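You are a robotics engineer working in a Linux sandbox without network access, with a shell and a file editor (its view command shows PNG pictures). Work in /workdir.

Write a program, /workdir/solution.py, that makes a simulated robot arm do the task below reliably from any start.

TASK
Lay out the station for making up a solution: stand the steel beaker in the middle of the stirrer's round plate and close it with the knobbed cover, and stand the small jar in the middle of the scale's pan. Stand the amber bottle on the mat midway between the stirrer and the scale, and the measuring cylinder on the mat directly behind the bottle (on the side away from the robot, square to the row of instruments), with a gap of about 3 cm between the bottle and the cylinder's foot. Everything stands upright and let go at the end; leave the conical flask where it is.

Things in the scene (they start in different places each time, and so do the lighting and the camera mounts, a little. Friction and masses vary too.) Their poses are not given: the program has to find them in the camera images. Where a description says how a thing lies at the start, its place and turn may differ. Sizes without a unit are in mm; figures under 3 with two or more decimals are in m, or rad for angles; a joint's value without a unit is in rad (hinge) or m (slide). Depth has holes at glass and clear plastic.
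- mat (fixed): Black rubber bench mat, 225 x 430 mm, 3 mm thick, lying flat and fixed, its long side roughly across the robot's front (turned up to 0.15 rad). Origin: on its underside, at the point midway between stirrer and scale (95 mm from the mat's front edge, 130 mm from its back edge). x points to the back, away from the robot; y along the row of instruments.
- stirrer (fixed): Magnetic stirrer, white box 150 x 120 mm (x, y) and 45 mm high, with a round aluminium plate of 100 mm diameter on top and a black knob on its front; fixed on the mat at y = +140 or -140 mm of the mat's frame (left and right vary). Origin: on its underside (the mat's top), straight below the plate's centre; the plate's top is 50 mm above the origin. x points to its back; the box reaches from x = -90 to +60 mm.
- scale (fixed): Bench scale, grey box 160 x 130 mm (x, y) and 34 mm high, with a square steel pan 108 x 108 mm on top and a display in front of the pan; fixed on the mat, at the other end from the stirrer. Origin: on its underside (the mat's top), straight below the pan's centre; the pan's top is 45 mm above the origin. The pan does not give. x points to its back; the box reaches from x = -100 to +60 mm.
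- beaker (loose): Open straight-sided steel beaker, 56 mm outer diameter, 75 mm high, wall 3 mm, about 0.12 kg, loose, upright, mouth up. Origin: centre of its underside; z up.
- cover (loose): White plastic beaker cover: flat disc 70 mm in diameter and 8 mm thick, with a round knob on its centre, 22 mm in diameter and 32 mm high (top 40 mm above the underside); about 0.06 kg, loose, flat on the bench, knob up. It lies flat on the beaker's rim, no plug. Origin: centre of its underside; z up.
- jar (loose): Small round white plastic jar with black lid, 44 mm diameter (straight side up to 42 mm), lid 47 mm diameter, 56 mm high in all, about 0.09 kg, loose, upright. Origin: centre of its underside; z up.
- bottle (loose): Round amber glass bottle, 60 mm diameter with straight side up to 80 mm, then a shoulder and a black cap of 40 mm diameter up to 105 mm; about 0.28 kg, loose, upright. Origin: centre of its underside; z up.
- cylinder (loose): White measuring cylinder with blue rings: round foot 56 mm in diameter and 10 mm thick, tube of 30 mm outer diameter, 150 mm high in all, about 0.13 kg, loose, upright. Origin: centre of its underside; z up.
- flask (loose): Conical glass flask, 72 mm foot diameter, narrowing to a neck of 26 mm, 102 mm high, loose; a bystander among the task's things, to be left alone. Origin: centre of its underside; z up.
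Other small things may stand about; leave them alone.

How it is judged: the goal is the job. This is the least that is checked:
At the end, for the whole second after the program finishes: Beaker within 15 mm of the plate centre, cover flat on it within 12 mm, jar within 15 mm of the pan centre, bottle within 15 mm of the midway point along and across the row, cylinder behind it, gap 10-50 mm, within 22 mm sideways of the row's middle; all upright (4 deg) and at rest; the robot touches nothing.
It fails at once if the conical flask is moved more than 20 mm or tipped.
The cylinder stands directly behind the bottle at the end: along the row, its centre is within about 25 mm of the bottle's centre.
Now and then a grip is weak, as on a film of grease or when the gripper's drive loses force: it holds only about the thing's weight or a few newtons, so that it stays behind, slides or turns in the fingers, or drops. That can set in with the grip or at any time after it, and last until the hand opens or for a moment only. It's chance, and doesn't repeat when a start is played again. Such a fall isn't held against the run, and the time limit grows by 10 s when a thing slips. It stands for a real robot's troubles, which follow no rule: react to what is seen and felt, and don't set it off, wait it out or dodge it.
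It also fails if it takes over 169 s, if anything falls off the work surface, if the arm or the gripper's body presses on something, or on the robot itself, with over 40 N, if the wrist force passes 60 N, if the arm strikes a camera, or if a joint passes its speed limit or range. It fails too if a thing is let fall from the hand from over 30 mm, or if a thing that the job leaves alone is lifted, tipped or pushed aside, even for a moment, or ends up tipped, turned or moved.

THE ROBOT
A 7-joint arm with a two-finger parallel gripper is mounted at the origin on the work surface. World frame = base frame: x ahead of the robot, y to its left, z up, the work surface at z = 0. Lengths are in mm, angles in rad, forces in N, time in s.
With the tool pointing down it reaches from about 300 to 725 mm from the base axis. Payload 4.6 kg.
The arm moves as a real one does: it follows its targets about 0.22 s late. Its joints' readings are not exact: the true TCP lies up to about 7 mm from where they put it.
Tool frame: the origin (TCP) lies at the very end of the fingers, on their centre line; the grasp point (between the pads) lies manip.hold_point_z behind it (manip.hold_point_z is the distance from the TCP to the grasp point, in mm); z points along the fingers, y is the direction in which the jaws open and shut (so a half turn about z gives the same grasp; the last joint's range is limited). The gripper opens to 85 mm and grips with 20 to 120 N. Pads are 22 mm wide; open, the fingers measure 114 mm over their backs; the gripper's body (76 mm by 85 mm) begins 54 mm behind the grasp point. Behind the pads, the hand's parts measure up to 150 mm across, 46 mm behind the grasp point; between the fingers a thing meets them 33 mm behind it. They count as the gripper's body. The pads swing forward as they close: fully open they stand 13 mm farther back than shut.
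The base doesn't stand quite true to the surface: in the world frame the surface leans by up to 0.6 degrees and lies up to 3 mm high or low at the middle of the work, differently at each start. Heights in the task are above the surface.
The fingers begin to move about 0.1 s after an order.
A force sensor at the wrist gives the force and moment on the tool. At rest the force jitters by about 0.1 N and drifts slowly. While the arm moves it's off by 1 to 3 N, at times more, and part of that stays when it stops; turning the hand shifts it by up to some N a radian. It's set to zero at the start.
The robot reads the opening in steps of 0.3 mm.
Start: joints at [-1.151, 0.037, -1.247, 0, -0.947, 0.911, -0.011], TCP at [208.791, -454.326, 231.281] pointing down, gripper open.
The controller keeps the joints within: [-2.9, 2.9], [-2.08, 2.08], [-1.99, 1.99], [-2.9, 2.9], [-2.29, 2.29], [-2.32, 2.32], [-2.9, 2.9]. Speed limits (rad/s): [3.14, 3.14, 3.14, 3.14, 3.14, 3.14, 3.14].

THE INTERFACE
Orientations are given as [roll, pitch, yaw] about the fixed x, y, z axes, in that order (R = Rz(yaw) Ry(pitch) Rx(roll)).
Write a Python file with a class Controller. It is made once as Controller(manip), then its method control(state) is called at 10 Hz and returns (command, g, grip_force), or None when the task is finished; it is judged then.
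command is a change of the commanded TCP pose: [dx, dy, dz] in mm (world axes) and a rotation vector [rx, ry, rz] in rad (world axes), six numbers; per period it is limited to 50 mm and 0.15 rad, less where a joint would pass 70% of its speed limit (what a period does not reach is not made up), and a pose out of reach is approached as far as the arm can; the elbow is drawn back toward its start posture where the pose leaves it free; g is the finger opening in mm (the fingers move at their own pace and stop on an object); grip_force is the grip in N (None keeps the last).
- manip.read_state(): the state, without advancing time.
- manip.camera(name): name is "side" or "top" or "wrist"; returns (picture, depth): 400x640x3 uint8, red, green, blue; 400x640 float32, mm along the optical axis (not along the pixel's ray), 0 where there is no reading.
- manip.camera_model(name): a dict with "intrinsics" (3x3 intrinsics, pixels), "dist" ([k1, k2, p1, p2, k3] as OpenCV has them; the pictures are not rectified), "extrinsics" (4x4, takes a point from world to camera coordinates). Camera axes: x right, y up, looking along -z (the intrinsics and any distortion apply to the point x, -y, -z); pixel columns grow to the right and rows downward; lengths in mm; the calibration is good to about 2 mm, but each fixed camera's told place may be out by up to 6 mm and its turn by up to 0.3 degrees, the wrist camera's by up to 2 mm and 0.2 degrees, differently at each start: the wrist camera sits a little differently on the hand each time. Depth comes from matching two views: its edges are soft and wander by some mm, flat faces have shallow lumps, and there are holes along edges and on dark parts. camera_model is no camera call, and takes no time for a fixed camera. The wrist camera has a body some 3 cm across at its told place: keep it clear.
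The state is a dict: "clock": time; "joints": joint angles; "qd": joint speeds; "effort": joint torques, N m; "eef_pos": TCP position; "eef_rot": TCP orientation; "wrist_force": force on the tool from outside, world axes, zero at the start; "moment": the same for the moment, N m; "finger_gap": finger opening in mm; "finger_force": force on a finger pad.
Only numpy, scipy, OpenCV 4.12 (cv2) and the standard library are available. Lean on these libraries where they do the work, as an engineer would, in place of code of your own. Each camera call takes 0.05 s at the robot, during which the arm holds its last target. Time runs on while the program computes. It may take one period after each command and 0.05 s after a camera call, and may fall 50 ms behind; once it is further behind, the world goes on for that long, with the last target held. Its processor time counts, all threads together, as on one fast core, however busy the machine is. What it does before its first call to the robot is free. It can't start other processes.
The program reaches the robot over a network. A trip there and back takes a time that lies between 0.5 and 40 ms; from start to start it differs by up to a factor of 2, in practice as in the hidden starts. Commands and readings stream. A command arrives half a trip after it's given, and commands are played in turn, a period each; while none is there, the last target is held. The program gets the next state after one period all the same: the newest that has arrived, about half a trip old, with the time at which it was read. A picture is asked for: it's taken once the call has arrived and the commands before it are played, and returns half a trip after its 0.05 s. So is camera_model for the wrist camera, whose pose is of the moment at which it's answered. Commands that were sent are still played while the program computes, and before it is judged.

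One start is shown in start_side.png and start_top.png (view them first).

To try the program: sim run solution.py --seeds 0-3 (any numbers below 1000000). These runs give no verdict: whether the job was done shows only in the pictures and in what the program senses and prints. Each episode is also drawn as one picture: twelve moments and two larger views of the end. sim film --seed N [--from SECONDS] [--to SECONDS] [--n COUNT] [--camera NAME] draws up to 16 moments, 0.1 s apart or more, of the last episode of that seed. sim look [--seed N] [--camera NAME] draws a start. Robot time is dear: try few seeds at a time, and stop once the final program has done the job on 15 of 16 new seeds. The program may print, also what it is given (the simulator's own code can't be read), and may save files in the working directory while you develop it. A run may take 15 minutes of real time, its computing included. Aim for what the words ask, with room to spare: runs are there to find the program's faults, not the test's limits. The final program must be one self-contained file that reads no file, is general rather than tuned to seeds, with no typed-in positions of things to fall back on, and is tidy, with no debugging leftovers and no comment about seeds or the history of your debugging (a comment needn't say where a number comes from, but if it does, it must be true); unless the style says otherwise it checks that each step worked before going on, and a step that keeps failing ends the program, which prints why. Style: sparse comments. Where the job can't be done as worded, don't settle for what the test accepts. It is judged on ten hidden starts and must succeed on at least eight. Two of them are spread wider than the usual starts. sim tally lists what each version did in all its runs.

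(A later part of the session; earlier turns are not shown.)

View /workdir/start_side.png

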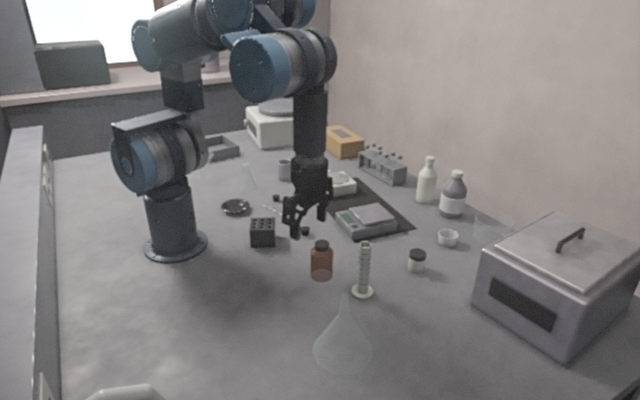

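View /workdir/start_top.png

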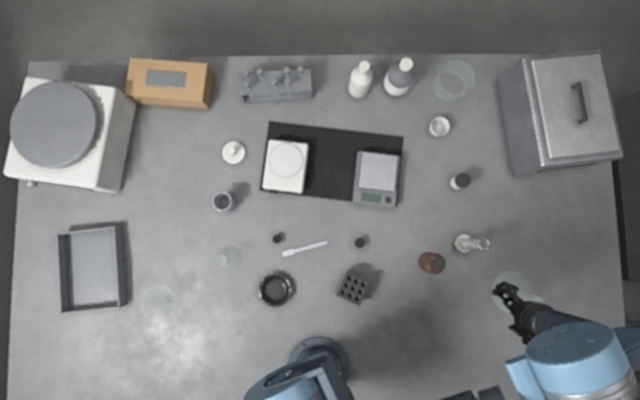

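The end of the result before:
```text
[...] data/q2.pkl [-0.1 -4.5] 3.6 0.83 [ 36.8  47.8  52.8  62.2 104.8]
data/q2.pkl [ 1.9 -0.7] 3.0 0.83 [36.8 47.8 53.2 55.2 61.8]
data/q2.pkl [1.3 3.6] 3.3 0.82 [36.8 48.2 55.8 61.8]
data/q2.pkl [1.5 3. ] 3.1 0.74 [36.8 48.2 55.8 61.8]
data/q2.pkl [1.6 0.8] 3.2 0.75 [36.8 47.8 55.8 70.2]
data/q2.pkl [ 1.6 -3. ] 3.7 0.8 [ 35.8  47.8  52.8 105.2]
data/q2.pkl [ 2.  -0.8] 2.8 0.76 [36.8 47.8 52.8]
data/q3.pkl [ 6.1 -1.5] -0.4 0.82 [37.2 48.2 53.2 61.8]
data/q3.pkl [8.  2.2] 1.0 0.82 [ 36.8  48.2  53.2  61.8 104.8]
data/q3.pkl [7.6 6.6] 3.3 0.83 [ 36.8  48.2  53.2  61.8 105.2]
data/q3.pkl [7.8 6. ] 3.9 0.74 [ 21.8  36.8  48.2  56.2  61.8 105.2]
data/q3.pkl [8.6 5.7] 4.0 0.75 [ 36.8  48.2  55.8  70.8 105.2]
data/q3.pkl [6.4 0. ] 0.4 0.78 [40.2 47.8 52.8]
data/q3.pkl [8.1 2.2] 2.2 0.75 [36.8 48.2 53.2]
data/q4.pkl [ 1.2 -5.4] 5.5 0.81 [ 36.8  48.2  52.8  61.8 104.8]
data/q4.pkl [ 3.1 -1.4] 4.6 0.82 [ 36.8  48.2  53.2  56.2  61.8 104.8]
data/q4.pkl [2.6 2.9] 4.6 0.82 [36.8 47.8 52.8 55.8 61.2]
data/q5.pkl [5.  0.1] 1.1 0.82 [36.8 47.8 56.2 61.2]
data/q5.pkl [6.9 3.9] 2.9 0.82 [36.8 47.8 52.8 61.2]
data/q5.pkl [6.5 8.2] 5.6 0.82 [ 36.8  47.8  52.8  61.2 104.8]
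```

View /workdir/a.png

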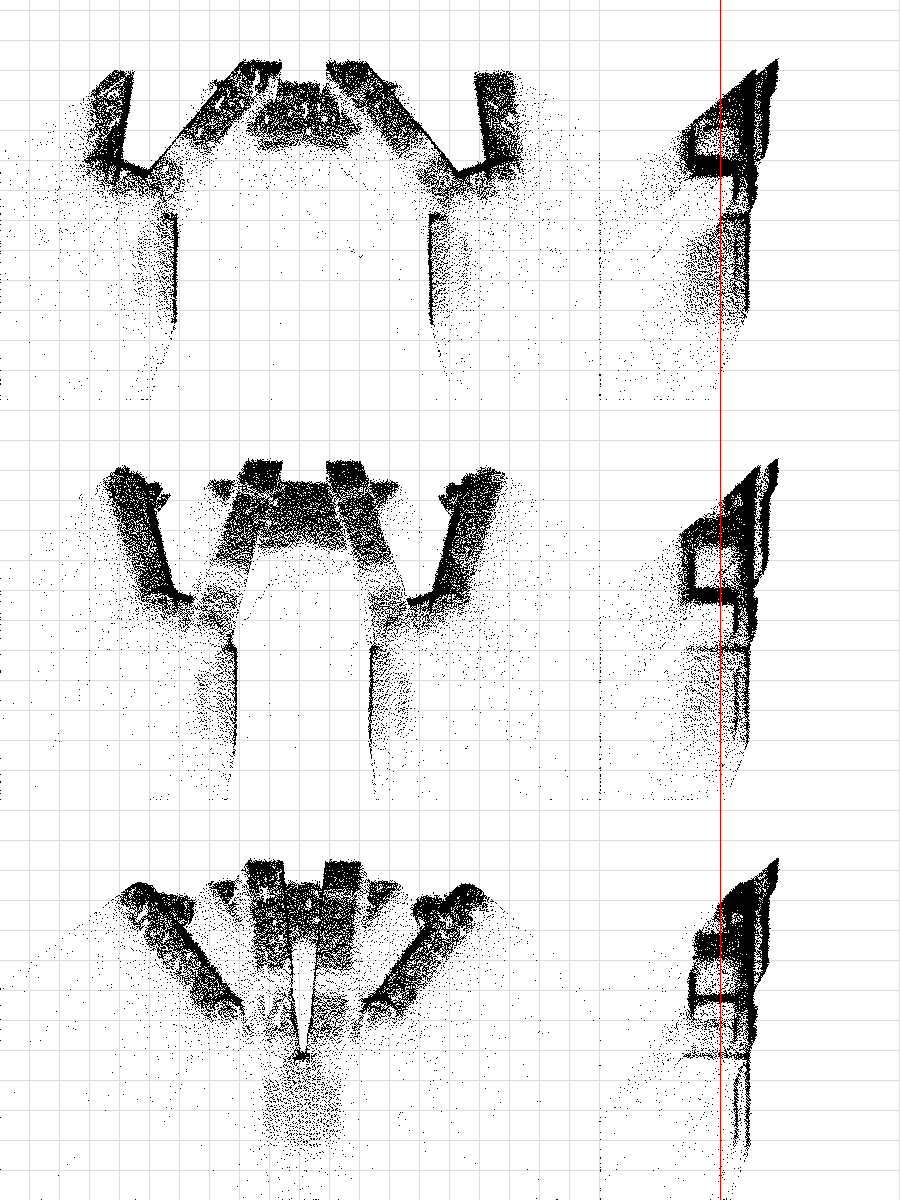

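```bash
cd /workdir; cat > solution.py <<'E'
"""Lay out the solution station, working from the wrist camera's depth. Units: mm, rad, N, s."""
import cv2
import numpy as np
from scipy import ndimage, sparse
from scipy.optimize import least_squares
from scipy.sparse.csgraph import dijkstra
from scipy.spatial import cKDTree
from scipy.spatial.transform import Rotation

UP = np.array([0.0, 0.0, 1.0])
PERIOD = 0.1
GRIP_FORCE = 40.0
MAT_TOP, PAN_TOP, PLATE_TOP = 3.0, 48.0, 53.0
CARRY_HEIGHT = 14.0
CARRY_MARGIN = 12.0
IN_PLACE = 7.0
TRIES = 5

CELL = 5.0
GRID = np.stack(np.meshgrid(np.arange(-100, 950, CELL), np.arange(-750, 750, CELL), indexing="ij"), -1)


class Failure(Exception):
    pass


def norm(v):
    return np.linalg.norm(v, axis=-1)


def unit(v):
    return v / max(norm(v), 1e-9)


def wrap(angle):
    return (angle + np.pi) % (2 * np.pi) - np.pi


def bearing(p):
    return np.arctan2(p[1], p[0])


def polar(radius, angle):
    return radius * np.array([np.cos(angle), np.sin(angle)])


def pointing_down(yaw, lean=0.0):
    return Rotation.from_euler("xyz", [np.pi, -lean, yaw])


def cell_of(xy):
    ij = np.rint((xy[..., :2] - GRID[0, 0]) / CELL).astype(int)
    return ij[..., 0].clip(0, GRID.shape[0] - 1), ij[..., 1].clip(0, GRID.shape[1] - 1)


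def around(xy, radius):
    return norm(GRID - xy[:2]) <= radius


def grown(heights, radius):
    size = 2 * int(round(radius / CELL)) + 1
    return cv2.dilate(heights, cv2.getStructuringElement(cv2.MORPH_ELLIPSE, (size, size)))


def clusters(xy, pitch):
    """Split points into touching groups; yields the indices of each."""
    if len(xy):
        ij = ((xy - xy.min(0)) / pitch).astype(int)
        mask = np.zeros(ij.max(0) + 1, bool)
        mask[ij[:, 0], ij[:, 1]] = True
        labels = ndimage.label(mask, np.ones((3, 3)))[0][ij[:, 0], ij[:, 1]]
        for label in np.flatnonzero(np.bincount(labels) >= 15):
            yield np.flatnonzero(labels == label)


def thinned(points, count):
    return points[np.linspace(0, len(points) - 1, min(count, len(points))).astype(int)]


class Thing:
    """A solid of revolution. outline is its (r, z) section; rings are (r, z) circles seen from above."""

    def __init__(self, name, outline, rings, grip_z, grip_width):
        self.name, self.rings, self.grip_z, self.grip_width = name, rings, grip_z, grip_width
        outline = np.array(outline, float)
        self.radius, self.height = outline.max(0)
        self.top_radius = outline[outline[:, 1] == self.height, 0].max()
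        solid = np.zeros((1000, 800), np.uint8)
        for side in (1, -1):
            cv2.fillPoly(solid, [np.rint(outline * [4 * side, 4] + [400, 200]).astype(np.int32)], 1)
        self.field = (cv2.distanceTransform(1 - solid, cv2.DIST_L2, 5)
                      - cv2.distanceTransform(solid, cv2.DIST_L2, 5)) / 4
        self.foot, self.axis = None, UP

    def distance(self, points, foot, axis):
        z = (points - foot) @ axis
        r = norm(points - foot - z[:, None] * axis)
        return ndimage.map_coordinates(self.field, [4 * z + 200, 4 * r + 400], order=1, mode="nearest")

    def fit(self, points, foot, axis, stiffness):
        """Refine a pose against surface points; stiffness holds the axis to its first guess."""
        points = thinned(points, 500)
        across = np.linalg.svd(axis[None])[2][1:]
        top = foot + self.height * axis

        def pose(x):
            turned = unit(axis + x[3:] @ across / 50)
            return top + x[:3] - self.height * turned, turned

        def residuals(x):
            return np.r_[self.distance(points, *pose(x)), 0.05 * x[:3], np.repeat(stiffness * x[3:] / 10, 100)]

        x = np.zeros(5)
        for scale in (4.0, 1.0):
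            x = least_squares(lambda y: residuals(y - 100), x + 100, loss="cauchy", f_scale=scale,
                              diff_step=2e-3, max_nfev=12, xtol=1e-4, ftol=1e-3).x - 100
        return pose(x)

    def match(self, points, foot, axis):
        """Share of the points that lie on the model, times the share of its rings that is seen."""
        angles = np.linspace(0, 2 * np.pi, 16, endpoint=False)
        circle = polar(1.0, angles).T @ np.linalg.svd(axis[None])[2][1:]
        marks = np.vstack([foot + r * circle + z * axis for r, z in self.rings])
        seen = np.mean(cKDTree(points).query(marks)[0] < 6)
        return seen * np.mean(np.abs(self.distance(points, foot, axis)) < 3)


def make_things():
    return [
        Thing("cylinder", [(0, 0), (28, 0), (28, 10), (15, 10), (15, 150), (13, 150), (13, 10), (0, 10)],
              [(14, 144)], 110, 30),
        Thing("bottle", [(0, 0), (30, 0), (30, 80), (20, 88), (20, 105), (0, 105)], [(7, 105), (15, 105)], 90, 40),
        Thing("jar", [(0, 0), (22, 0), (22, 42), (23.5, 42), (23.5, 56), (0, 56)], [(8, 56), (18, 56)], 17, 47),
        Thing("beaker", [(0, 0), (28, 0), (28, 75), (25, 75), (25, 3), (0, 3)], [(26.5, 68)], 35, 56),
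        Thing("cover", [(0, 0), (35, 0), (35, 8), (11, 8), (11, 40), (0, 40)], [(6, 40), (28, 8)], 13, 22),
    ]


class Station:
    """The mat's frame, from the centres of the stirrer's plate and the scale's pan."""

    def __init__(self, plate, pan):
        self.plate, self.pan, self.middle = plate, pan, (plate + pan) / 2
        self.row = unit(plate - pan)
        self.back = np.array([self.row[1], -self.row[0]]) * np.sign(self.row[1])

    def heights(self, xy, margin=0.0):
        x, y = (xy - self.middle) @ self.back, (xy - self.middle) @ self.row
        out = np.zeros(x.shape, np.float32)
        for x0, x1, y0, half, top in ((-95, 130, 0, 215, MAT_TOP), (-100, 60, -140, 65, 37),
                                      (-54, 54, -140, 54, PAN_TOP), (-90, 60, 140, 60, 48)):
            out[(x > x0 - margin) & (x < x1 + margin) & (np.abs(y - y0) < half + margin)] = top
        out[np.hypot(x, y - 140) < 50 + margin] = PLATE_TOP
        return out


class Camera:
    def __init__(self, manip, position, rotation):
        self.manip = manip
        model = manip.camera_model("wrist")
        self.intrinsics, self.dist = np.array(model["intrinsics"]), np.array(model["dist"])
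        pixels = np.stack(np.meshgrid(np.arange(640.0), np.arange(400.0)), -1).reshape(-1, 1, 2)
        xy = cv2.undistortPoints(pixels, self.intrinsics, self.dist).reshape(400, 640, 2)
        rays = np.dstack([xy[..., 0], -xy[..., 1], -np.ones((400, 640))])
        pose = np.linalg.inv(model["extrinsics"])
        self.turn = rotation.inv().as_matrix() @ pose[:3, :3]
        self.place = rotation.inv().apply(pose[:3, 3] - position)
        self.rays = (rays @ self.turn.T).astype(np.float32)

    def shoot(self):
        """Colour, depth, points in the tool frame, and where the depth is not smeared over an edge."""
        colour, depth = self.manip.camera("wrist")
        box = np.ones((3, 3), np.uint8)
        spread = cv2.dilate(depth, box) - cv2.erode(np.where(depth > 0, depth, np.float32(1e4)), box)
        points = self.rays * depth[..., None] + self.place.astype(np.float32)
        return colour, depth, points, (depth > 0) & (spread < 20)

    def pixels(self, tool_points):
        q = (tool_points - self.place) @ self.turn
        depth = -q[:, 2]
        xy = q[:, :2] * [1, -1] / np.maximum(depth, 1)[:, None]
        xy *= 1 + self.dist[0] * np.minimum(norm(xy) ** 2, 3)[:, None]
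        u, v = np.rint(xy * self.intrinsics[0, 0] + self.intrinsics[:2, 2]).astype(int).T
        inside = (u >= 0) & (u < 640) & (v >= 0) & (v < 400)
        return v.clip(0, 399), u.clip(0, 639), depth, inside


class View:
    """One picture from a standing arm: world points without the hand, and the bench's plane."""

    def __init__(self, camera, position, rotation, gap, station):
        self.camera, self.position, self.rotation, self.station = camera, position, rotation, station
        self.colour, self.depth, tool, sharp = camera.shoot()
        x, y, z = np.moveaxis(tool, -1, 0)
        hand = (self.depth > 0) & ((z < -50) | (z < 2) & (np.abs(x) < 18) & (np.abs(y) > gap / 2 - 1))
        self.hand = cv2.dilate(hand.astype(np.uint8), np.ones((9, 9), np.uint8)) > 0
        self.points = tool[sharp & ~self.hand] @ rotation.as_matrix().T + position
        self.plane = self.fit_bench()
        self.heights = self.points[:, 2] - self.bench(self.points)
        self.raised = self.heights > 4.5 + (station.heights(self.points[:, :2], 5) if station else 0)

    def fit_bench(self):
        low = thinned(self.points[np.abs(self.points[:, 2]) < 25], 5000)
        if len(low) < 200:
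            raise Failure("the wrist camera does not see the bench")
        z = low[:, 2] - (self.station.heights(low[:, :2]) if self.station else 0)
        terms = np.c_[low[:, :2], np.ones(len(low))]
        plane = np.array([0, 0, np.median(z)])
        for band in (10, 5, 3, 2, 1.5, 1.5):
            near = np.abs(terms @ plane - z) < band
            plane = np.linalg.lstsq(terms[near], z[near], rcond=None)[0]
        return plane

    def bench(self, p):
        return p[..., :2] @ self.plane[:2] + self.plane[2]

    def pixels(self, points):
        return self.camera.pixels((points - self.position) @ self.rotation.as_matrix())

    def sees_through(self, points):
        v, u, depth, inside = self.pixels(points)
        clear = cv2.morphologyEx(self.depth, cv2.MORPH_CLOSE, np.ones((3, 3), np.uint8))
        clear = cv2.erode(clear, np.ones((5, 5), np.uint8))
        return inside & ~self.hand[v, u] & (clear[v, u] > depth + 2)

    def instruments(self):
        """Centres of the plate and of the pan, each None if it is not in plain view."""
        tops = self.points[(self.heights > 45) & (self.heights < 56), :2]
        plate = pan = None
        for group in clusters(tops, 3):
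            corners = cv2.boxPoints(cv2.minAreaRect(tops[group].astype(np.float32))).astype(float)
            short, long = sorted((corners[1] - corners[0], corners[2] - corners[1]), key=norm)
            size = np.array([norm(short), norm(long)])
            if len(np.unique(np.ravel_multi_index(cell_of(tops[group]), GRID.shape[:2]))) < 0.6 * size.prod() / CELL ** 2:
                continue
            if np.abs(size - [121, 151]).max() < 9:
                plate = corners.mean(0) + 15 * unit(long) * np.sign(long[0])
            elif np.abs(size - 109).max() < 9:
                pan = corners.mean(0)
        return plate, pan

    def standing(self, thing, near=None, base=None):
        """Best (score, foot, axis) for the thing standing on the bench, the station or at height base."""
        keep = self.raised if near is None else self.raised & (norm(self.points[:, :2] - near[:2]) < 110)
        points, heights = self.points[keep], self.heights[keep]
        if base is not None:
            heights = heights - base
        elif self.station:
            heights = heights - self.station.heights(points[:, :2])
        points, heights = points[heights > 4], heights[heights > 4]
        tops = points[(heights > thing.height - 9) & (heights < thing.height + 5)]
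        best = (0.0, None, None)
        for group in clusters(tops[:, :2], 5):
            centre, radius = cv2.minEnclosingCircle(tops[group, :2].astype(np.float32))
            if not 0.7 * thing.top_radius < radius < thing.top_radius + 8:
                continue
            own = points[norm(points[:, :2] - centre) < thing.radius + 7]
            foot = np.r_[centre, np.percentile(tops[group, 2], 80) - thing.height]
            foot, axis = thing.fit(own, foot, UP, 1.0)
            best = max(best, (thing.match(own, foot, axis), foot, axis), key=lambda found: found[0])
        return best


class Scene:
    """Heights above the bench of all that stays put; glass and unseen places count as solid."""

    def __init__(self, views, station, things):
        self.station, self.things = station, things
        samples = np.array([polar(r, bearing(v.position)) for v in views for r in (350, 650)])
        levels = [views[i // 2].bench(p) for i, p in enumerate(samples)]
        self.plane = np.linalg.lstsq(np.c_[samples, np.ones(len(samples))], levels, rcond=None)[0]
        fixed = np.full(GRID.shape[:2], -np.inf, np.float32)
        for view in views:
            np.maximum.at(fixed, cell_of(view.points), view.heights.astype(np.float32))
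        unseen = np.isinf(fixed)
        fixed[unseen] = 0
        columns = np.argwhere(unseen & around(np.zeros(2), 850))
        for height in range(5, 170, 10):
            for view in views:
                xy = GRID[tuple(columns.T)]
                columns = columns[~view.sees_through(np.c_[xy, view.bench(xy) + height])]
            fixed[tuple(columns.T)] = height + 5
        self.ground = station.heights(GRID)
        fixed[(fixed < station.heights(GRID, 6) + 4.5) | unseen & (self.ground > 0)] = 0
        for thing in things:
            fixed[self.footprint(thing, 12) > 0] = 0
        self.fixed = np.maximum(fixed, self.ground)

    def bench(self, p):
        return p[..., :2] @ self.plane[:2] + self.plane[2]

    def footprint(self, thing, margin=2.0):
        out = np.zeros(GRID.shape[:2], np.float32)
        base = thing.foot[2] - self.bench(thing.foot)
        out[around(thing.foot, thing.radius + margin)] = base + thing.height
        return out

    def obstacles(self, without=None):
        return np.maximum.reduce([self.fixed] + [self.footprint(t) for t in self.things if t is not without])

    def best_yaw(self, thing, tcp, gap, preferred):
        """The hand's turn that leaves it most room on its way down to tcp."""
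        near = around(tcp, 140)
        offsets, rise = GRID[near] - tcp[:2], self.obstacles(thing)[near] + self.bench(tcp) - tcp[2]
        # Fingers, linkage, body and camera as (x centre, half x, half y, height behind the TCP).
        parts = ((0, 12, gap / 2 + 15, 0), (0, 20, max(gap / 2 + 33, 68), 48), (0, 38, 43, 72), (67, 18, 24, 122))
        yaws = bearing(tcp) + np.linspace(-2.2, 2.2, 45)
        x, y = offsets @ polar(1.0, yaws), offsets @ polar(1.0, yaws + np.pi / 2)
        room = np.full(len(yaws), 25.0)
        for centre, half_x, half_y, height in parts:
            tall = rise > height - 8
            outside = np.maximum(np.abs(x[tall] - centre) - half_x, np.abs(y[tall]) - half_y)
            room = np.minimum(room, outside.min(0, initial=25.0))
        best = np.argmax(room - 3 * np.abs(wrap(yaws - preferred)))
        return yaws[best], room[best]

    def route(self, thing, start, goal):
        """Path of the carried thing's foot: low, and round things rather than over them."""
        obstacles = self.obstacles(thing)
        layers = ((thing.radius, 0), (thing.grip_width / 2 + 17, thing.grip_z),
                  (70, thing.grip_z + 48), (87, thing.grip_z + 122))
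        floor = np.maximum.reduce([grown(obstacles, r + CARRY_MARGIN) - z for r, z in layers])
        reach = norm(GRID)
        cost = 1 + (floor + ndimage.gaussian_filter(floor, 2)) / 25 + 20 * ((reach < 310) | (reach > 720))
        cost = cost[::2, ::2]
        index = np.arange(cost.size).reshape(cost.shape)
        inner = index[2:-2, 2:-2].ravel()
        edges = []
        for di, dj in ((0, 1), (1, 0), (1, 1), (1, -1), (1, 2), (2, 1), (1, -2), (2, -1)):
            other = inner + di * cost.shape[1] + dj
            edges.append((np.hypot(di, dj) * (cost.flat[inner] + cost.flat[other]), inner, other))
        weights, tails, heads = map(np.concatenate, zip(*edges))
        first, last = (index[i // 2, j // 2] for i, j in (cell_of(start), cell_of(goal)))
        graph = sparse.csr_matrix((weights, (tails, heads)), (cost.size, cost.size))
        toward_goal = dijkstra(graph, directed=False, indices=last, return_predecessors=True)[1]
        nodes = [first]
        while nodes[-1] != last:
            nodes.append(toward_goal[nodes[-1]])
        xy = resampled(np.vstack([start[:2], GRID[::2, ::2].reshape(-1, 2)[nodes[1:-1]], goal[:2]]), 4)
        xy = ndimage.gaussian_filter1d(np.pad(xy, ((16, 16), (0, 0)), "reflect", reflect_type="odd"), 4, axis=0)[16:-16]
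        steps = np.arange(len(xy))
        slopes = floor[cell_of(xy)] - 6.0 * np.abs(steps[:, None] - steps)
        height = ndimage.grey_closing(slopes.max(1), 15, mode="nearest")
        return np.c_[xy, self.bench(xy) + height + CARRY_HEIGHT]

    def level_under(self, thing, xy):
        """Height of the surface at xy if the thing can stand there, else None."""
        under = self.obstacles(thing)[around(xy, thing.radius + 4)]
        return float(self.ground[cell_of(xy)]) if np.ptp(under) < 1 else None


def resampled(path, pitch):
    along = np.r_[0, np.cumsum(norm(np.diff(path, axis=0)))]
    marks = np.linspace(0, along[-1], int(along[-1] / pitch) + 2)
    return np.stack([np.interp(marks, along, column) for column in path.T], -1)


def progress(duration, ramp=0.4):
    """Fraction of a move that is done after each period, easing in and out."""
    steps = np.arange(1, max(int(np.ceil((duration + ramp) / PERIOD)), 3) + 1)
    speed = np.minimum(np.minimum(steps, steps[::-1]), ramp / PERIOD + 1)
    return np.cumsum(speed) / speed.sum()


class Controller:
    def __init__(self, manip):
        self.manip = manip
        self.things = make_things()
        self.named = {thing.name: thing for thing in self.things}
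        self.opening = 85.0
        self.state = self.camera = self.station = self.scene = None
        self.position = self.rotation = None
        self.script = self.job()

    def control(self, state):
        self.state = state
        try:
            return next(self.script), self.opening, GRIP_FORCE
        except StopIteration:
            return None

    def say(self, text):
        print(f"{self.state['clock']:6.1f} s  {text}")

    # Motion. Each routine is a generator that yields one command a period.

    def measured(self):
        return np.array(self.state["eef_pos"], float), Rotation.from_euler("xyz", self.state["eef_rot"])

    def yaw(self):
        return bearing(self.rotation.apply([1, 0, 0]))

    def step(self, position, rotation):
        command = np.r_[position - self.position, (rotation * self.rotation.inv()).as_rotvec()]
        self.position, self.rotation = np.array(position, float), rotation
        return command

    def wait(self, periods):
        for _ in range(periods):
            yield np.zeros(6)

    def settle(self):
        yield from self.wait(3)
        for _ in range(12):
            before = self.measured()[0]
            yield from self.wait(1)
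            if norm(self.measured()[0] - before) < 0.4 and np.abs(self.state["qd"]).max() < 0.02:
                break
        # What a command did not reach is not made up, so the target is taken over from the arm.
        position, rotation = self.measured()
        if norm(position - self.position) > 2 or (rotation * self.rotation.inv()).magnitude() > 0.01:
            self.position, self.rotation = position, rotation

    def line(self, position, rotation=None, speed=250.0, limit=None):
        """Straight move; with a force limit it stops on contact and returns False."""
        start, first = self.position, self.rotation
        turn = np.zeros(3) if rotation is None else (rotation * first.inv()).as_rotvec()
        rest = np.array(self.state["wrist_force"])
        for f in progress(max(norm(position - start) / speed, norm(turn) / 1.1), 0.3):
            yield self.step(start + f * (position - start), Rotation.from_rotvec(f * turn) * first)
            if limit and norm(self.state["wrist_force"] - rest) > limit:
                yield self.step(self.measured()[0] + 3 * unit(start - position), self.rotation)
                return False
        return True

    def travel(self, position, yaw, lean=0.0):
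        """Swing round the base to a pose, above everything on the way."""
        start = self.position
        f = np.linspace(0, 1, 40)
        angles = bearing(start) + f * wrap(bearing(position) - bearing(start))
        xy = polar(norm(start[:2]) + f * (norm(position[:2]) - norm(start[:2])), angles).T
        z = start[2] + f * (position[2] - start[2])
        if self.scene:
            obstacles = self.scene.obstacles()
            floor = np.maximum(grown(obstacles, 70), grown(obstacles, 100) - 48)[cell_of(xy)] + self.scene.bench(xy) + 25
            z = np.maximum(z, (floor - 0.7 * norm(xy[:, None] - xy)).max(1))
        if z[0] > start[2] + 3:
            yield from self.line(np.r_[start[:2], z[0]])
        path = resampled(np.c_[xy, z], 5)
        yaw0 = self.yaw()
        lean0 = np.arcsin(self.rotation.apply([1, 0, 0])[2])
        turn = angles[-1] - angles[0] + wrap(yaw - angles[-1]) - wrap(yaw0 - angles[0])
        for f in progress(max(5 * len(path) / 380, np.hypot(turn, lean - lean0) / 1.2)):
            yield self.step(path[round(f * (len(path) - 1))], pointing_down(yaw0 + f * turn, lean0 + f * (lean - lean0)))
        yield from self.settle()

    def set_fingers(self, opening):
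        self.opening = opening
        yield from self.wait(2)
        for _ in range(20):
            before = self.state["finger_gap"]
            yield from self.wait(1)
            if abs(self.state["finger_gap"] - before) < 0.4:
                break

    # Seeing.

    def look(self):
        return View(self.camera, *self.measured(), self.state["finger_gap"], self.station)

    def survey(self):
        self.opening = 85.0
        angles = np.linspace(-0.85, 0.85, 4)
        views = []
        for angle in angles if bearing(self.position) < 0 else angles[::-1]:
            yield from self.travel(np.r_[polar(440, angle), 360], angle, 0.2)
            views.append(self.look())
        if self.station is None:
            yield from self.find_station(views)
        for thing in self.things:
            score, foot, axis = max((view.standing(thing) for view in views), key=lambda found: found[0])
            if score < 0.5:
                raise Failure(f"the {thing.name} is not to be found")
            thing.foot, thing.axis = foot, axis
            self.say(f"{thing.name} at {np.round(foot)}, match {score:.2f}")
        self.scene = Scene(views, self.station, self.things)

    def find_station(self, views):
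        seen = [view.instruments() for view in views]
        pairs = [(a, b) for a, _ in seen for _, b in seen
                 if a is not None and b is not None and abs(norm(a - b) - 280) < 15]
        if not pairs:
            raise Failure("the stirrer and the scale are not to be found")
        self.station = Station(*np.mean(pairs, axis=0))
        yield from self.travel(np.r_[self.station.middle - 10 * self.station.back, 270], bearing(self.station.back))
        views.append(self.look())
        plate, pan = views[-1].instruments()
        if plate is not None and pan is not None and abs(norm(plate - pan) - 280) < 6:
            self.station = Station(plate, pan)

    def inspect(self, thing):
        """Look at the thing from above; False if it is not standing about there."""
        tcp = thing.foot + thing.grip_z * UP
        yaw = self.scene.best_yaw(thing, tcp, self.wide(thing), self.yaw_near(tcp))[0]
        if norm(self.position[:2] - tcp[:2]) < 15:
            yaw = self.yaw()
        self.opening = max(self.wide(thing), 60.0)
        yield from self.travel(thing.foot + (thing.height + 45) * UP, yaw)
        view = self.look()
        bases = [None, PLATE_TOP + self.named["beaker"].height] if thing.name == "cover" else [None]
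        score, foot, axis = max((view.standing(thing, thing.foot, base) for base in bases), key=lambda found: found[0])
        if score < 0.5:
            return False
        thing.foot, thing.axis = foot, axis
        return True

    def top_in_hand(self, thing):
        """How far the thing's top reaches up between the fingers; None if it is not there."""
        _, _, points, sharp = self.camera.shoot()
        x, y, z = points[150:, 220:410][sharp[150:, 220:410]].T
        own = (np.abs(x) < thing.top_radius + 20) & (np.abs(y) < thing.grip_width / 2 - 4) & (z > -50) & (z < 0)
        return -np.percentile(z[own], 5) if own.sum() > 60 else None

    def pose_in_hand(self, thing, view, top):
        position, rotation = view.position, view.rotation
        guess = position + (top - thing.height) * UP
        own = view.raised & (thing.distance(view.points, guess, UP) < 12) & (view.points[:, 2] > guess[2] + 4)
        return thing.fit(view.points[own], guess, UP, 0.1) if own.sum() > 50 else (guess, UP)

    # Handling.

    @staticmethod
    def wide(thing):
        return min(thing.grip_width + 26.0, 85.0)

    def yaw_near(self, p):
        return bearing(p) + 0.5 * wrap(self.yaw() - bearing(self.position))

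    def goal(self, thing):
        """Where the thing belongs, and the height of that surface above the bench."""
        station = self.station
        bottle, cylinder, beaker = self.named["bottle"], self.named["cylinder"], self.named["beaker"]
        return {"cylinder": (station.middle + (bottle.radius + 30 + cylinder.radius) * station.back, MAT_TOP),
                "bottle": (station.middle, MAT_TOP),
                "jar": (station.pan, PAN_TOP),
                "beaker": (station.plate, PLATE_TOP),
                "cover": (beaker.foot[:2], PLATE_TOP + beaker.height)}[thing.name]

    def in_place(self, thing):
        xy, level = self.goal(thing)
        return (norm(thing.foot[:2] - xy) < IN_PLACE and thing.axis[2] > np.cos(0.06)
                and abs(thing.foot[2] - self.scene.bench(xy) - level) < 8)

    def grasp(self, thing):
        tcp = thing.foot + thing.grip_z * thing.axis
        yaw, room = self.scene.best_yaw(thing, tcp, self.wide(thing), self.yaw())
        self.opening = self.wide(thing)
        if room < 6:
            self.opening = thing.grip_width + 12.0
            yaw, room = self.scene.best_yaw(thing, tcp, self.opening, self.yaw())
        if room < 0:
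            raise Failure(f"there is no room for the hand at the {thing.name}")
        yield from self.line(np.r_[tcp[:2], self.position[2]], pointing_down(yaw))
        if not (yield from self.line(tcp, speed=110, limit=10)):
            self.say(f"the hand met something on its way to the {thing.name}")
            return False
        yield from self.settle()
        yield from self.set_fingers(0.0)
        if abs(self.state["finger_gap"] - thing.grip_width) > 5:
            self.say(f"the fingers closed to {self.state['finger_gap']:.0f} mm on the {thing.name}")
            return False
        return True

    def carry(self, thing):
        """Take the held thing to its place, or to the next level spot if it slips; returns that spot."""
        goal, level = self.goal(thing)
        first_top = top = self.top_in_hand(thing)
        if top is None:
            return None
        start = self.position - thing.grip_z * UP
        route = self.scene.route(thing, start, goal)
        yaw0 = self.yaw()
        tcp = np.r_[goal, self.scene.bench(goal) + level + thing.grip_z]
        yaw = self.scene.best_yaw(thing, tcp, self.wide(thing), self.yaw_near(goal))[0]
        turn = bearing(goal) - bearing(start) + wrap(yaw - bearing(goal)) - wrap(yaw0 - bearing(start))
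        rise = max(route[0, 2] - start[2], 0)
        path = resampled(route, 1)
        plan = [(start + f * rise * UP, yaw0) for f in progress(rise / 100, 0.2)]
        plan += plan[-1:] * 2
        plan += [(path[round(f * (len(path) - 1))], yaw0 + f * turn) for f in progress(max(len(path) / 160, abs(turn)))]
        for i, (foot, yaw) in enumerate(plan):
            if first_top - top > 4:
                here = self.scene.level_under(thing, self.position)
                if here is not None:
                    return self.position[:2], here
            yield self.step(foot + (thing.grip_z + max(first_top - top - 2, 0)) * UP, pointing_down(yaw))
            if i % 2:
                before, top = top, self.top_in_hand(thing)
                if top is not None and first_top - top > 4 >= first_top - before:
                    self.say(f"the {thing.name} slips in the fingers")
            if top is None or self.state["finger_gap"] < thing.grip_width - 6:
                return None
        return goal, level

    def set_down(self, thing, xy, level):
        yield from self.settle()
        top = self.top_in_hand(thing)
        if top is None:
            return
        view = self.look()
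        foot, axis = self.pose_in_hand(thing, view, top)
        drop = foot[2] - view.bench(xy) - level
        self.say(f"{thing.name} in hand {np.round(foot - view.position, 1)} {np.round(axis, 3)} drop {drop:.1f}")
        turn = Rotation.from_rotvec(np.cross(axis, UP) if axis[2] < np.cos(0.04) else np.zeros(3))
        above = np.r_[xy, foot[2] - drop + min(drop, 3)] + turn.apply(view.position - foot)
        if (yield from self.line(above, turn * self.rotation, speed=80, limit=10)):
            yield from self.settle()
            yield from self.touch_down()

    def touch_down(self):
        rest = self.state["wrist_force"][2]
        for _ in range(14):
            yield self.step(self.position - 0.6 * UP, self.rotation)
            if self.state["wrist_force"][2] - rest > 2:
                yield self.step(self.measured()[0], self.rotation)
                break

    def let_go(self, thing):
        yield from self.set_fingers(min(thing.grip_width + 16.0, 85.0))
        thing.foot = self.position - thing.grip_z * UP
        yield from self.line(self.position + (thing.height - thing.grip_z + 15) * UP, speed=130)

    def deliver(self, thing):
        for attempt in range(TRIES + 1):
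            if not (yield from self.inspect(thing)):
                self.say(f"the {thing.name} is not where it was left")
                yield from self.survey()
                continue
            if self.in_place(thing):
                self.say(f"the {thing.name} is in place, {norm(thing.foot[:2] - self.goal(thing)[0]):.1f} mm off")
                return
            if attempt == TRIES:
                break
            if (yield from self.grasp(thing)):
                spot = yield from self.carry(thing)
                if spot is None:
                    self.say(f"the {thing.name} is lost from the hand")
                else:
                    yield from self.set_down(thing, *spot)
            yield from self.let_go(thing)
        raise Failure(f"the {thing.name} is not in place after {TRIES} tries")

    def job(self):
        self.position, self.rotation = self.measured()
        self.camera = Camera(self.manip, self.position, self.rotation)
        try:
            yield from self.line(self.position + 50 * UP)
            yield from self.survey()
            for thing in self.things:
                yield from self.deliver(thing)
            self.say("the station is laid out")
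        except Failure as failure:
            self.say(f"giving up: {failure}")
        yield from self.wait(3)
E
cat > hook.py <<'E'

# ---- dev hook
import pickle, os, time, traceback
_Base = Controller
class _M:
    def __init__(s, m, rec): s.m=m; s.rec=rec; s.hold_point_z=m.hold_point_z
    def camera(s, n):
        r=s.m.camera(n); c=s.c
        s.rec['pics'].append((c.state, cv2.imencode('.jpg',r[0])[1], (r[1]*20).clip(0,65000).astype(np.uint16), traceback.extract_stack(limit=4)[-3].name)); return r
    def camera_model(s, n):
        r=s.m.camera_model(n); s.rec['model']=r; return r
    def read_state(s): return s.m.read_state()
class Controller(_Base):
    def __init__(s, m):
        s.rec={'pics':[],'log':[],'say':[]}; w=_M(m,s.rec); w.c=s; _Base.__init__(s,w)
    def say(s,t): s.rec['say'].append((s.state['clock'],t)); _Base.say(s,t)
    def control(s, st):
        try: r=_Base.control(s,st)
        except Exception: traceback.print_exc(); print(traceback.format_exc()); r=None
        s.rec['log'].append((st,s.position,s.opening))
        if r is None:
            if s.scene: s.rec['fixed']=s.scene.fixed
            n='data/r%d.pkl'%(int(abs(s.rec['pics'][0][2].astype(float).sum()))%100000); print(n)
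            pickle.dump(s.rec,open(n,'wb'))
        return r
E
cat > off.py <<'E'
import pickle,glob,time,numpy as np,cv2
from solution import *
class M: pass
for f in sorted(glob.glob('data/q*')):
    d=pickle.load(open(f,'rb'));views=[];m=M()
    for pic,mod,st in d['views'][:7]:
        m.camera=lambda n:pic; m.camera_model=lambda n:mod
        p,R=st['eef_pos'],Rotation.from_euler('xyz',st['eef_rot'])
        cam=Camera(m,p,R);t=time.time();v=View(cam,p,R,st['finger_gap'],None);t1=time.time()
        r=v.instruments();t2=time.time()
        s=[(T.name,round(a[0],2),None if a[1] is None else (a[1].round(0).tolist(),round(np.degrees(np.arccos(a[2][2])),1))) for T in TH for a in [v.standing(T)] if a[0]>0] if 'TH' in dir() else []
        TH=make_things()
        print(f,round(t1-t,3),round(t2-t1,3),r,s)
E
OMP_NUM_THREADS=1 python3 off.py | sed 's/np.float64//g'
```

```text
data/q0.pkl 0.028 0.004 (None, None) []
data/q0.pkl 0.014 0.005 (None, None) [('bottle', (1.0), ([491.0, -355.0, 4.0], (0.9))), ('jar', (1.0), ([423.0, 392.0, 9.0], (0.7))), ('beaker', (0.99), ([547.0, 296.0, 8.0], (0.4))), ('cover', (0.96), ([599.0, -289.0, 6.0], (0.9)))]
data/q0.pkl 0.019 0.004 (None, None) [('jar', (0.99), ([424.0, 395.0, 10.0], (1.9))), ('beaker', (0.99), ([550.0, 294.0, 13.0], (5.0))), ('cover', (0.33), ([608.0, 385.0, 14.0], (1.1)))]
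data/q0.pkl 0.014 0.004 (None, None) [('cylinder', (1.0), ([611.0, 387.0, 11.0], (1.2))), ('bottle', (0.2), ([608.0, 404.0, 48.0], (6.9))), ('jar', (0.41), ([424.0, 392.0, 9.0], (1.4))), ('beaker', (0.99), ([548.0, 297.0, 11.0], (0.2))), ('cover', (0.3), ([435.0, 391.0, 25.0], (2.1)))]
data/q0.pkl 0.02 0.003 (None, None) [('cylinder', (1.0), ([614.0, 384.0, 10.0], (0.9))), ('bottle', (0.23), ([631.0, 389.0, 42.0], (7.9))), ('jar', (1.0), ([426.0, 391.0, 9.0], (0.7))), ('beaker', (0.99), ([550.0, 297.0, 11.0], (0.5))), ('cover', (0.18), ([429.0, 390.0, 25.0], (0.9)))]
data/q0.pkl 0.015 0.004 (array([ 590.86871931, -142.47692837]), None) [('bottle', (1.0), ([489.0, -356.0, 5.0], (0.9))), ('cover', (1.0), ([597.0, -289.0, 6.0], (0.5)))]
data/q0.pkl 0.015 0.006 (array([ 594.37845265, -139.28775071]), array([631.91485596, 136.92648315])) [('jar', (0.19), ([548.0, 288.0, 24.0], (2.7))), ('beaker', (1.0), ([544.0, 292.0, 7.0], (1.7))), ('cover', (0.93), ([599.0, -290.0, 5.0], (0.8)))]
data/q1.pkl 0.02 0.005 (None, array([ 570.80804443, -243.39932632])) [('bottle', (0.06), ([606.0, -649.0, 8.0], (7.5))), ('jar', (1.0), ([388.0, -363.0, -1.0], (1.1))), ('beaker', (0.99), ([346.0, -281.0, 3.0], (2.3))), ('cover', (0.99), ([578.0, -410.0, 3.0], (1.3)))]
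data/q1.pkl 0.013 0.004 (None, None) [('cylinder', (0.49), ([530.0, 319.0, 3.0], (1.6))), ('bottle', (0.08), ([531.0, 337.0, 14.0], (1.4))), ('jar', (1.0), ([391.0, -360.0, -2.0], (3.3))), ('beaker', (0.99), ([349.0, -278.0, -4.0], (0.7))), ('cover', (0.93), ([581.0, -407.0, 2.0], (1.2)))]
data/q1.pkl 0.018 0.003 (None, None) [('cylinder', (0.99), ([531.0, 323.0, 3.0], (1.1))), ('jar', (0.07), ([51.0, -7.0, 36.0], (1.0))), ('beaker', (0.29), ([47.0, -9.0, 25.0], (9.4)))]
data/q1.pkl 0.015 0.003 (None, array([598.8326416 ,  42.47241163])) [('cylinder', (0.99), ([529.0, 323.0, 3.0], (0.6))), ('cover', (0.17), ([533.0, 321.0, 5.0], (0.5)))]
data/q1.pkl 0.017 0.001 (None, None) [('cylinder', (0.99), ([531.0, 321.0, 3.0], (1.3))), ('bottle', (1.0), ([666.0, 287.0, 6.0], (0.9))), ('jar', (0.03), ([826.0, 361.0, 14.0], (2.1)))]
data/q1.pkl 0.014 0.005 (array([ 603.38689288, -242.41145688]), None) [('jar', (1.0), ([386.0, -362.0, -1.0], (1.1))), ('beaker', (0.99), ([349.0, -278.0, -2.0], (3.6))), ('cover', (0.87), ([579.0, -409.0, 3.0], (1.4)))]
data/q1.pkl 0.014 0.005 (array([ 605.97089057, -238.6172071 ]), array([596.91479492,  40.14678955])) [('jar', (0.99), ([388.0, -361.0, -3.0], (0.5))), ('cover', (0.37), ([530.0, 318.0, 4.0], (1.7)))]
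data/q2.pkl 0.017 0.003 (None, None) [('cylinder', (0.99), ([362.0, -251.0, 3.0], (0.5))), ('bottle', (1.0), ([580.0, -378.0, 4.0], (0.3))), ('jar', (0.11), ([535.0, -300.0, 9.0], (1.7))), ('beaker', (0.98), ([531.0, -298.0, 6.0], (0.8))), ('cover', (0.29), ([254.0, -143.0, 24.0], (1.3)))]
data/q2.pkl 0.014 0.004 (None, None) [('cylinder', (0.98), ([367.0, -250.0, 3.0], (1.0))), ('bottle', (0.35), ([359.0, -266.0, 36.0], (7.0))), ('jar', (1.0), ([549.0, 283.0, 3.0], (0.8))), ('beaker', (0.99), ([537.0, -296.0, 3.0], (1.4))), ('cover', (0.99), ([428.0, 232.0, 2.0], (0.7)))]
data/q2.pkl 0.015 0.004 (None, None) [('bottle', (0.02), ([37.0, -8.0, 4.0], (12.8))), ('jar', (1.0), ([550.0, 289.0, 4.0], (0.9))), ('beaker', (0.25), ([47.0, 2.0, 24.0], (5.6))), ('cover', (0.99), ([432.0, 235.0, 3.0], (0.4)))]
data/q2.pkl 0.015 0.003 (None, array([615.93884277, 126.06401062])) [('jar', (0.98), ([552.0, 285.0, 3.0], (0.6))), ('cover', (0.99), ([429.0, 235.0, 3.0], (0.5)))]
data/q2.pkl 0.012 0.002 (None, None) [('jar', (0.99), ([549.0, 281.0, 3.0], (0.3))), ('cover', (1.0), ([429.0, 231.0, 3.0], (0.3)))]
data/q2.pkl 0.014 0.004 (array([ 651.69544852, -156.52771183]), None) [('bottle', (1.0), ([582.0, -377.0, 4.0], (0.6))), ('jar', (0.13), ([535.0, -294.0, 9.0], (1.3))), ('beaker', (0.99), ([536.0, -298.0, 6.0], (1.4))), ('cover', (0.3), ([368.0, -252.0, 5.0], (0.7)))]
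data/q2.pkl 0.014 0.006 (array([ 653.34824072, -152.84691025]), array([613.51831055, 123.97275448])) [('jar', (1.0), ([548.0, 283.0, 2.0], (0.8))), ('beaker', (0.98), ([538.0, -297.0, 4.0], (3.8))), ('cover', (0.81), ([427.0, 232.0, 2.0], (0.4)))]
data/q3.pkl 0.012 0.003 (None, None) [('cylinder', (1.0), ([545.0, -316.0, 1.0], (0.5))), ('bottle', (0.06), ([606.0, -650.0, 8.0], (7.1))), ('jar', (0.09), ([421.0, -287.0, 5.0], (2.0))), ('beaker', (0.85), ([428.0, -287.0, 5.0], (3.6))), ('cover', (0.99), ([496.0, -473.0, 1.0], (0.8)))]
data/q3.pkl 0.013 0.004 (None, None) [('cylinder', (0.98), ([548.0, -313.0, 2.0], (0.9))), ('bottle', (1.0), ([452.0, 169.0, 2.0], (1.2))), ('jar', (0.46), ([600.0, 400.0, 5.0], (0.9))), ('beaker', (1.0), ([428.0, -285.0, -2.0], (1.8))), ('cover', (0.19), ([609.0, 221.0, 13.0], (0.7)))]
data/q3.pkl 0.015 0.004 (array([587.71175259, -91.82726923]), None) [('bottle', (1.0), ([453.0, 173.0, 3.0], (1.0))), ('jar', (0.99), ([602.0, 404.0, 7.0], (0.3))), ('cover', (0.13), ([597.0, 391.0, 54.0], (1.9)))]
data/q3.pkl 0.014 0.004 (None, array([618.72888184, 183.81433105])) [('bottle', (0.59), ([453.0, 172.0, 2.0], (1.1))), ('jar', (1.0), ([601.0, 403.0, 7.0], (0.7))), ('cover', (0.18), ([598.0, 394.0, 23.0], (2.2)))]
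data/q3.pkl 0.015 0.003 (None, None) [('bottle', (0.81), ([458.0, 171.0, 2.0], (2.3))), ('jar', (1.0), ([604.0, 401.0, 7.0], (0.4))), ('cover', (0.16), ([593.0, 397.0, 54.0], (1.6)))]
data/q3.pkl 0.013 0.003 (array([585.66789737, -98.25465721]), None) [('cylinder', (0.99), ([545.0, -312.0, 1.0], (0.7))), ('jar', (0.72), ([669.0, 187.0, -7.0], (0.5))), ('beaker', (0.99), ([426.0, -285.0, 1.0], (1.4))), ('cover', (0.87), ([496.0, -471.0, 0.0], (0.7)))]
data/q3.pkl 0.015 0.007 (array([587.82207368, -96.56955771]), array([619.38397217, 180.4719677 ])) [('jar', (0.24), ([426.0, -288.0, 16.0], (1.4))), ('beaker', (0.8), ([430.0, -286.0, -2.0], (2.9))), ('cover', (0.34), ([548.0, -309.0, 3.0], (0.1)))]
data/q4.pkl 0.016 0.003 (None, None) [('bottle', (1.0), ([568.0, -271.0, 6.0], (0.6))), ('jar', (0.77), ([626.0, 103.0, -6.0], (0.6))), ('beaker', (0.61), ([460.0, -282.0, 11.0], (1.6))), ('cover', (0.38), ([623.0, -363.0, 9.0], (0.9)))]
data/q4.pkl 0.016 0.004 (None, None) [('bottle', (0.99), ([573.0, -268.0, 6.0], (0.6))), ('jar', (1.0), ([613.0, 271.0, 5.0], (0.5))), ('beaker', (0.99), ([461.0, -283.0, 3.0], (1.1))), ('cover', (0.96), ([459.0, 398.0, 4.0], (0.6)))]
data/q4.pkl 0.014 0.003 (None, None) [('bottle', (0.07), ([40.0, -14.0, 1.0], (13.6))), ('jar', (0.9), ([615.0, 276.0, 5.0], (0.7))), ('beaker', (0.28), ([50.0, -3.0, 24.0], (3.2))), ('cover', (0.99), ([461.0, 402.0, 5.0], (0.2)))]
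data/q5.pkl 0.014 0.003 (None, array([571.57794189, -63.62896729])) [('bottle', (0.05), ([604.0, -648.0, 9.0], (6.6))), ('jar', (0.99), ([310.0, -355.0, -0.0], (1.0))), ('beaker', (0.99), ([356.0, -263.0, 6.0], (2.4))), ('cover', (0.99), ([581.0, -270.0, 2.0], (0.3)))]
data/q5.pkl 0.015 0.005 (None, array([574.23901367, -59.33546448])) [('jar', (0.99), ([312.0, -352.0, -1.0], (0.5))), ('beaker', (0.99), ([359.0, -254.0, -2.0], (2.3))), ('cover', (0.99), ([583.0, -265.0, 3.0], (0.7)))]
data/q5.pkl 0.014 0.005 (None, array([575.15771484, -53.85279465])) [('cylinder', (1.0), ([415.0, 394.0, 7.0], (0.7))), ('bottle', (1.0), ([539.0, 430.0, 9.0], (0.0))), ('beaker', (0.23), ([51.0, -6.0, 25.0], (5.7))), ('cover', (0.23), ([540.0, 266.0, 47.0], (1.0)))]
```

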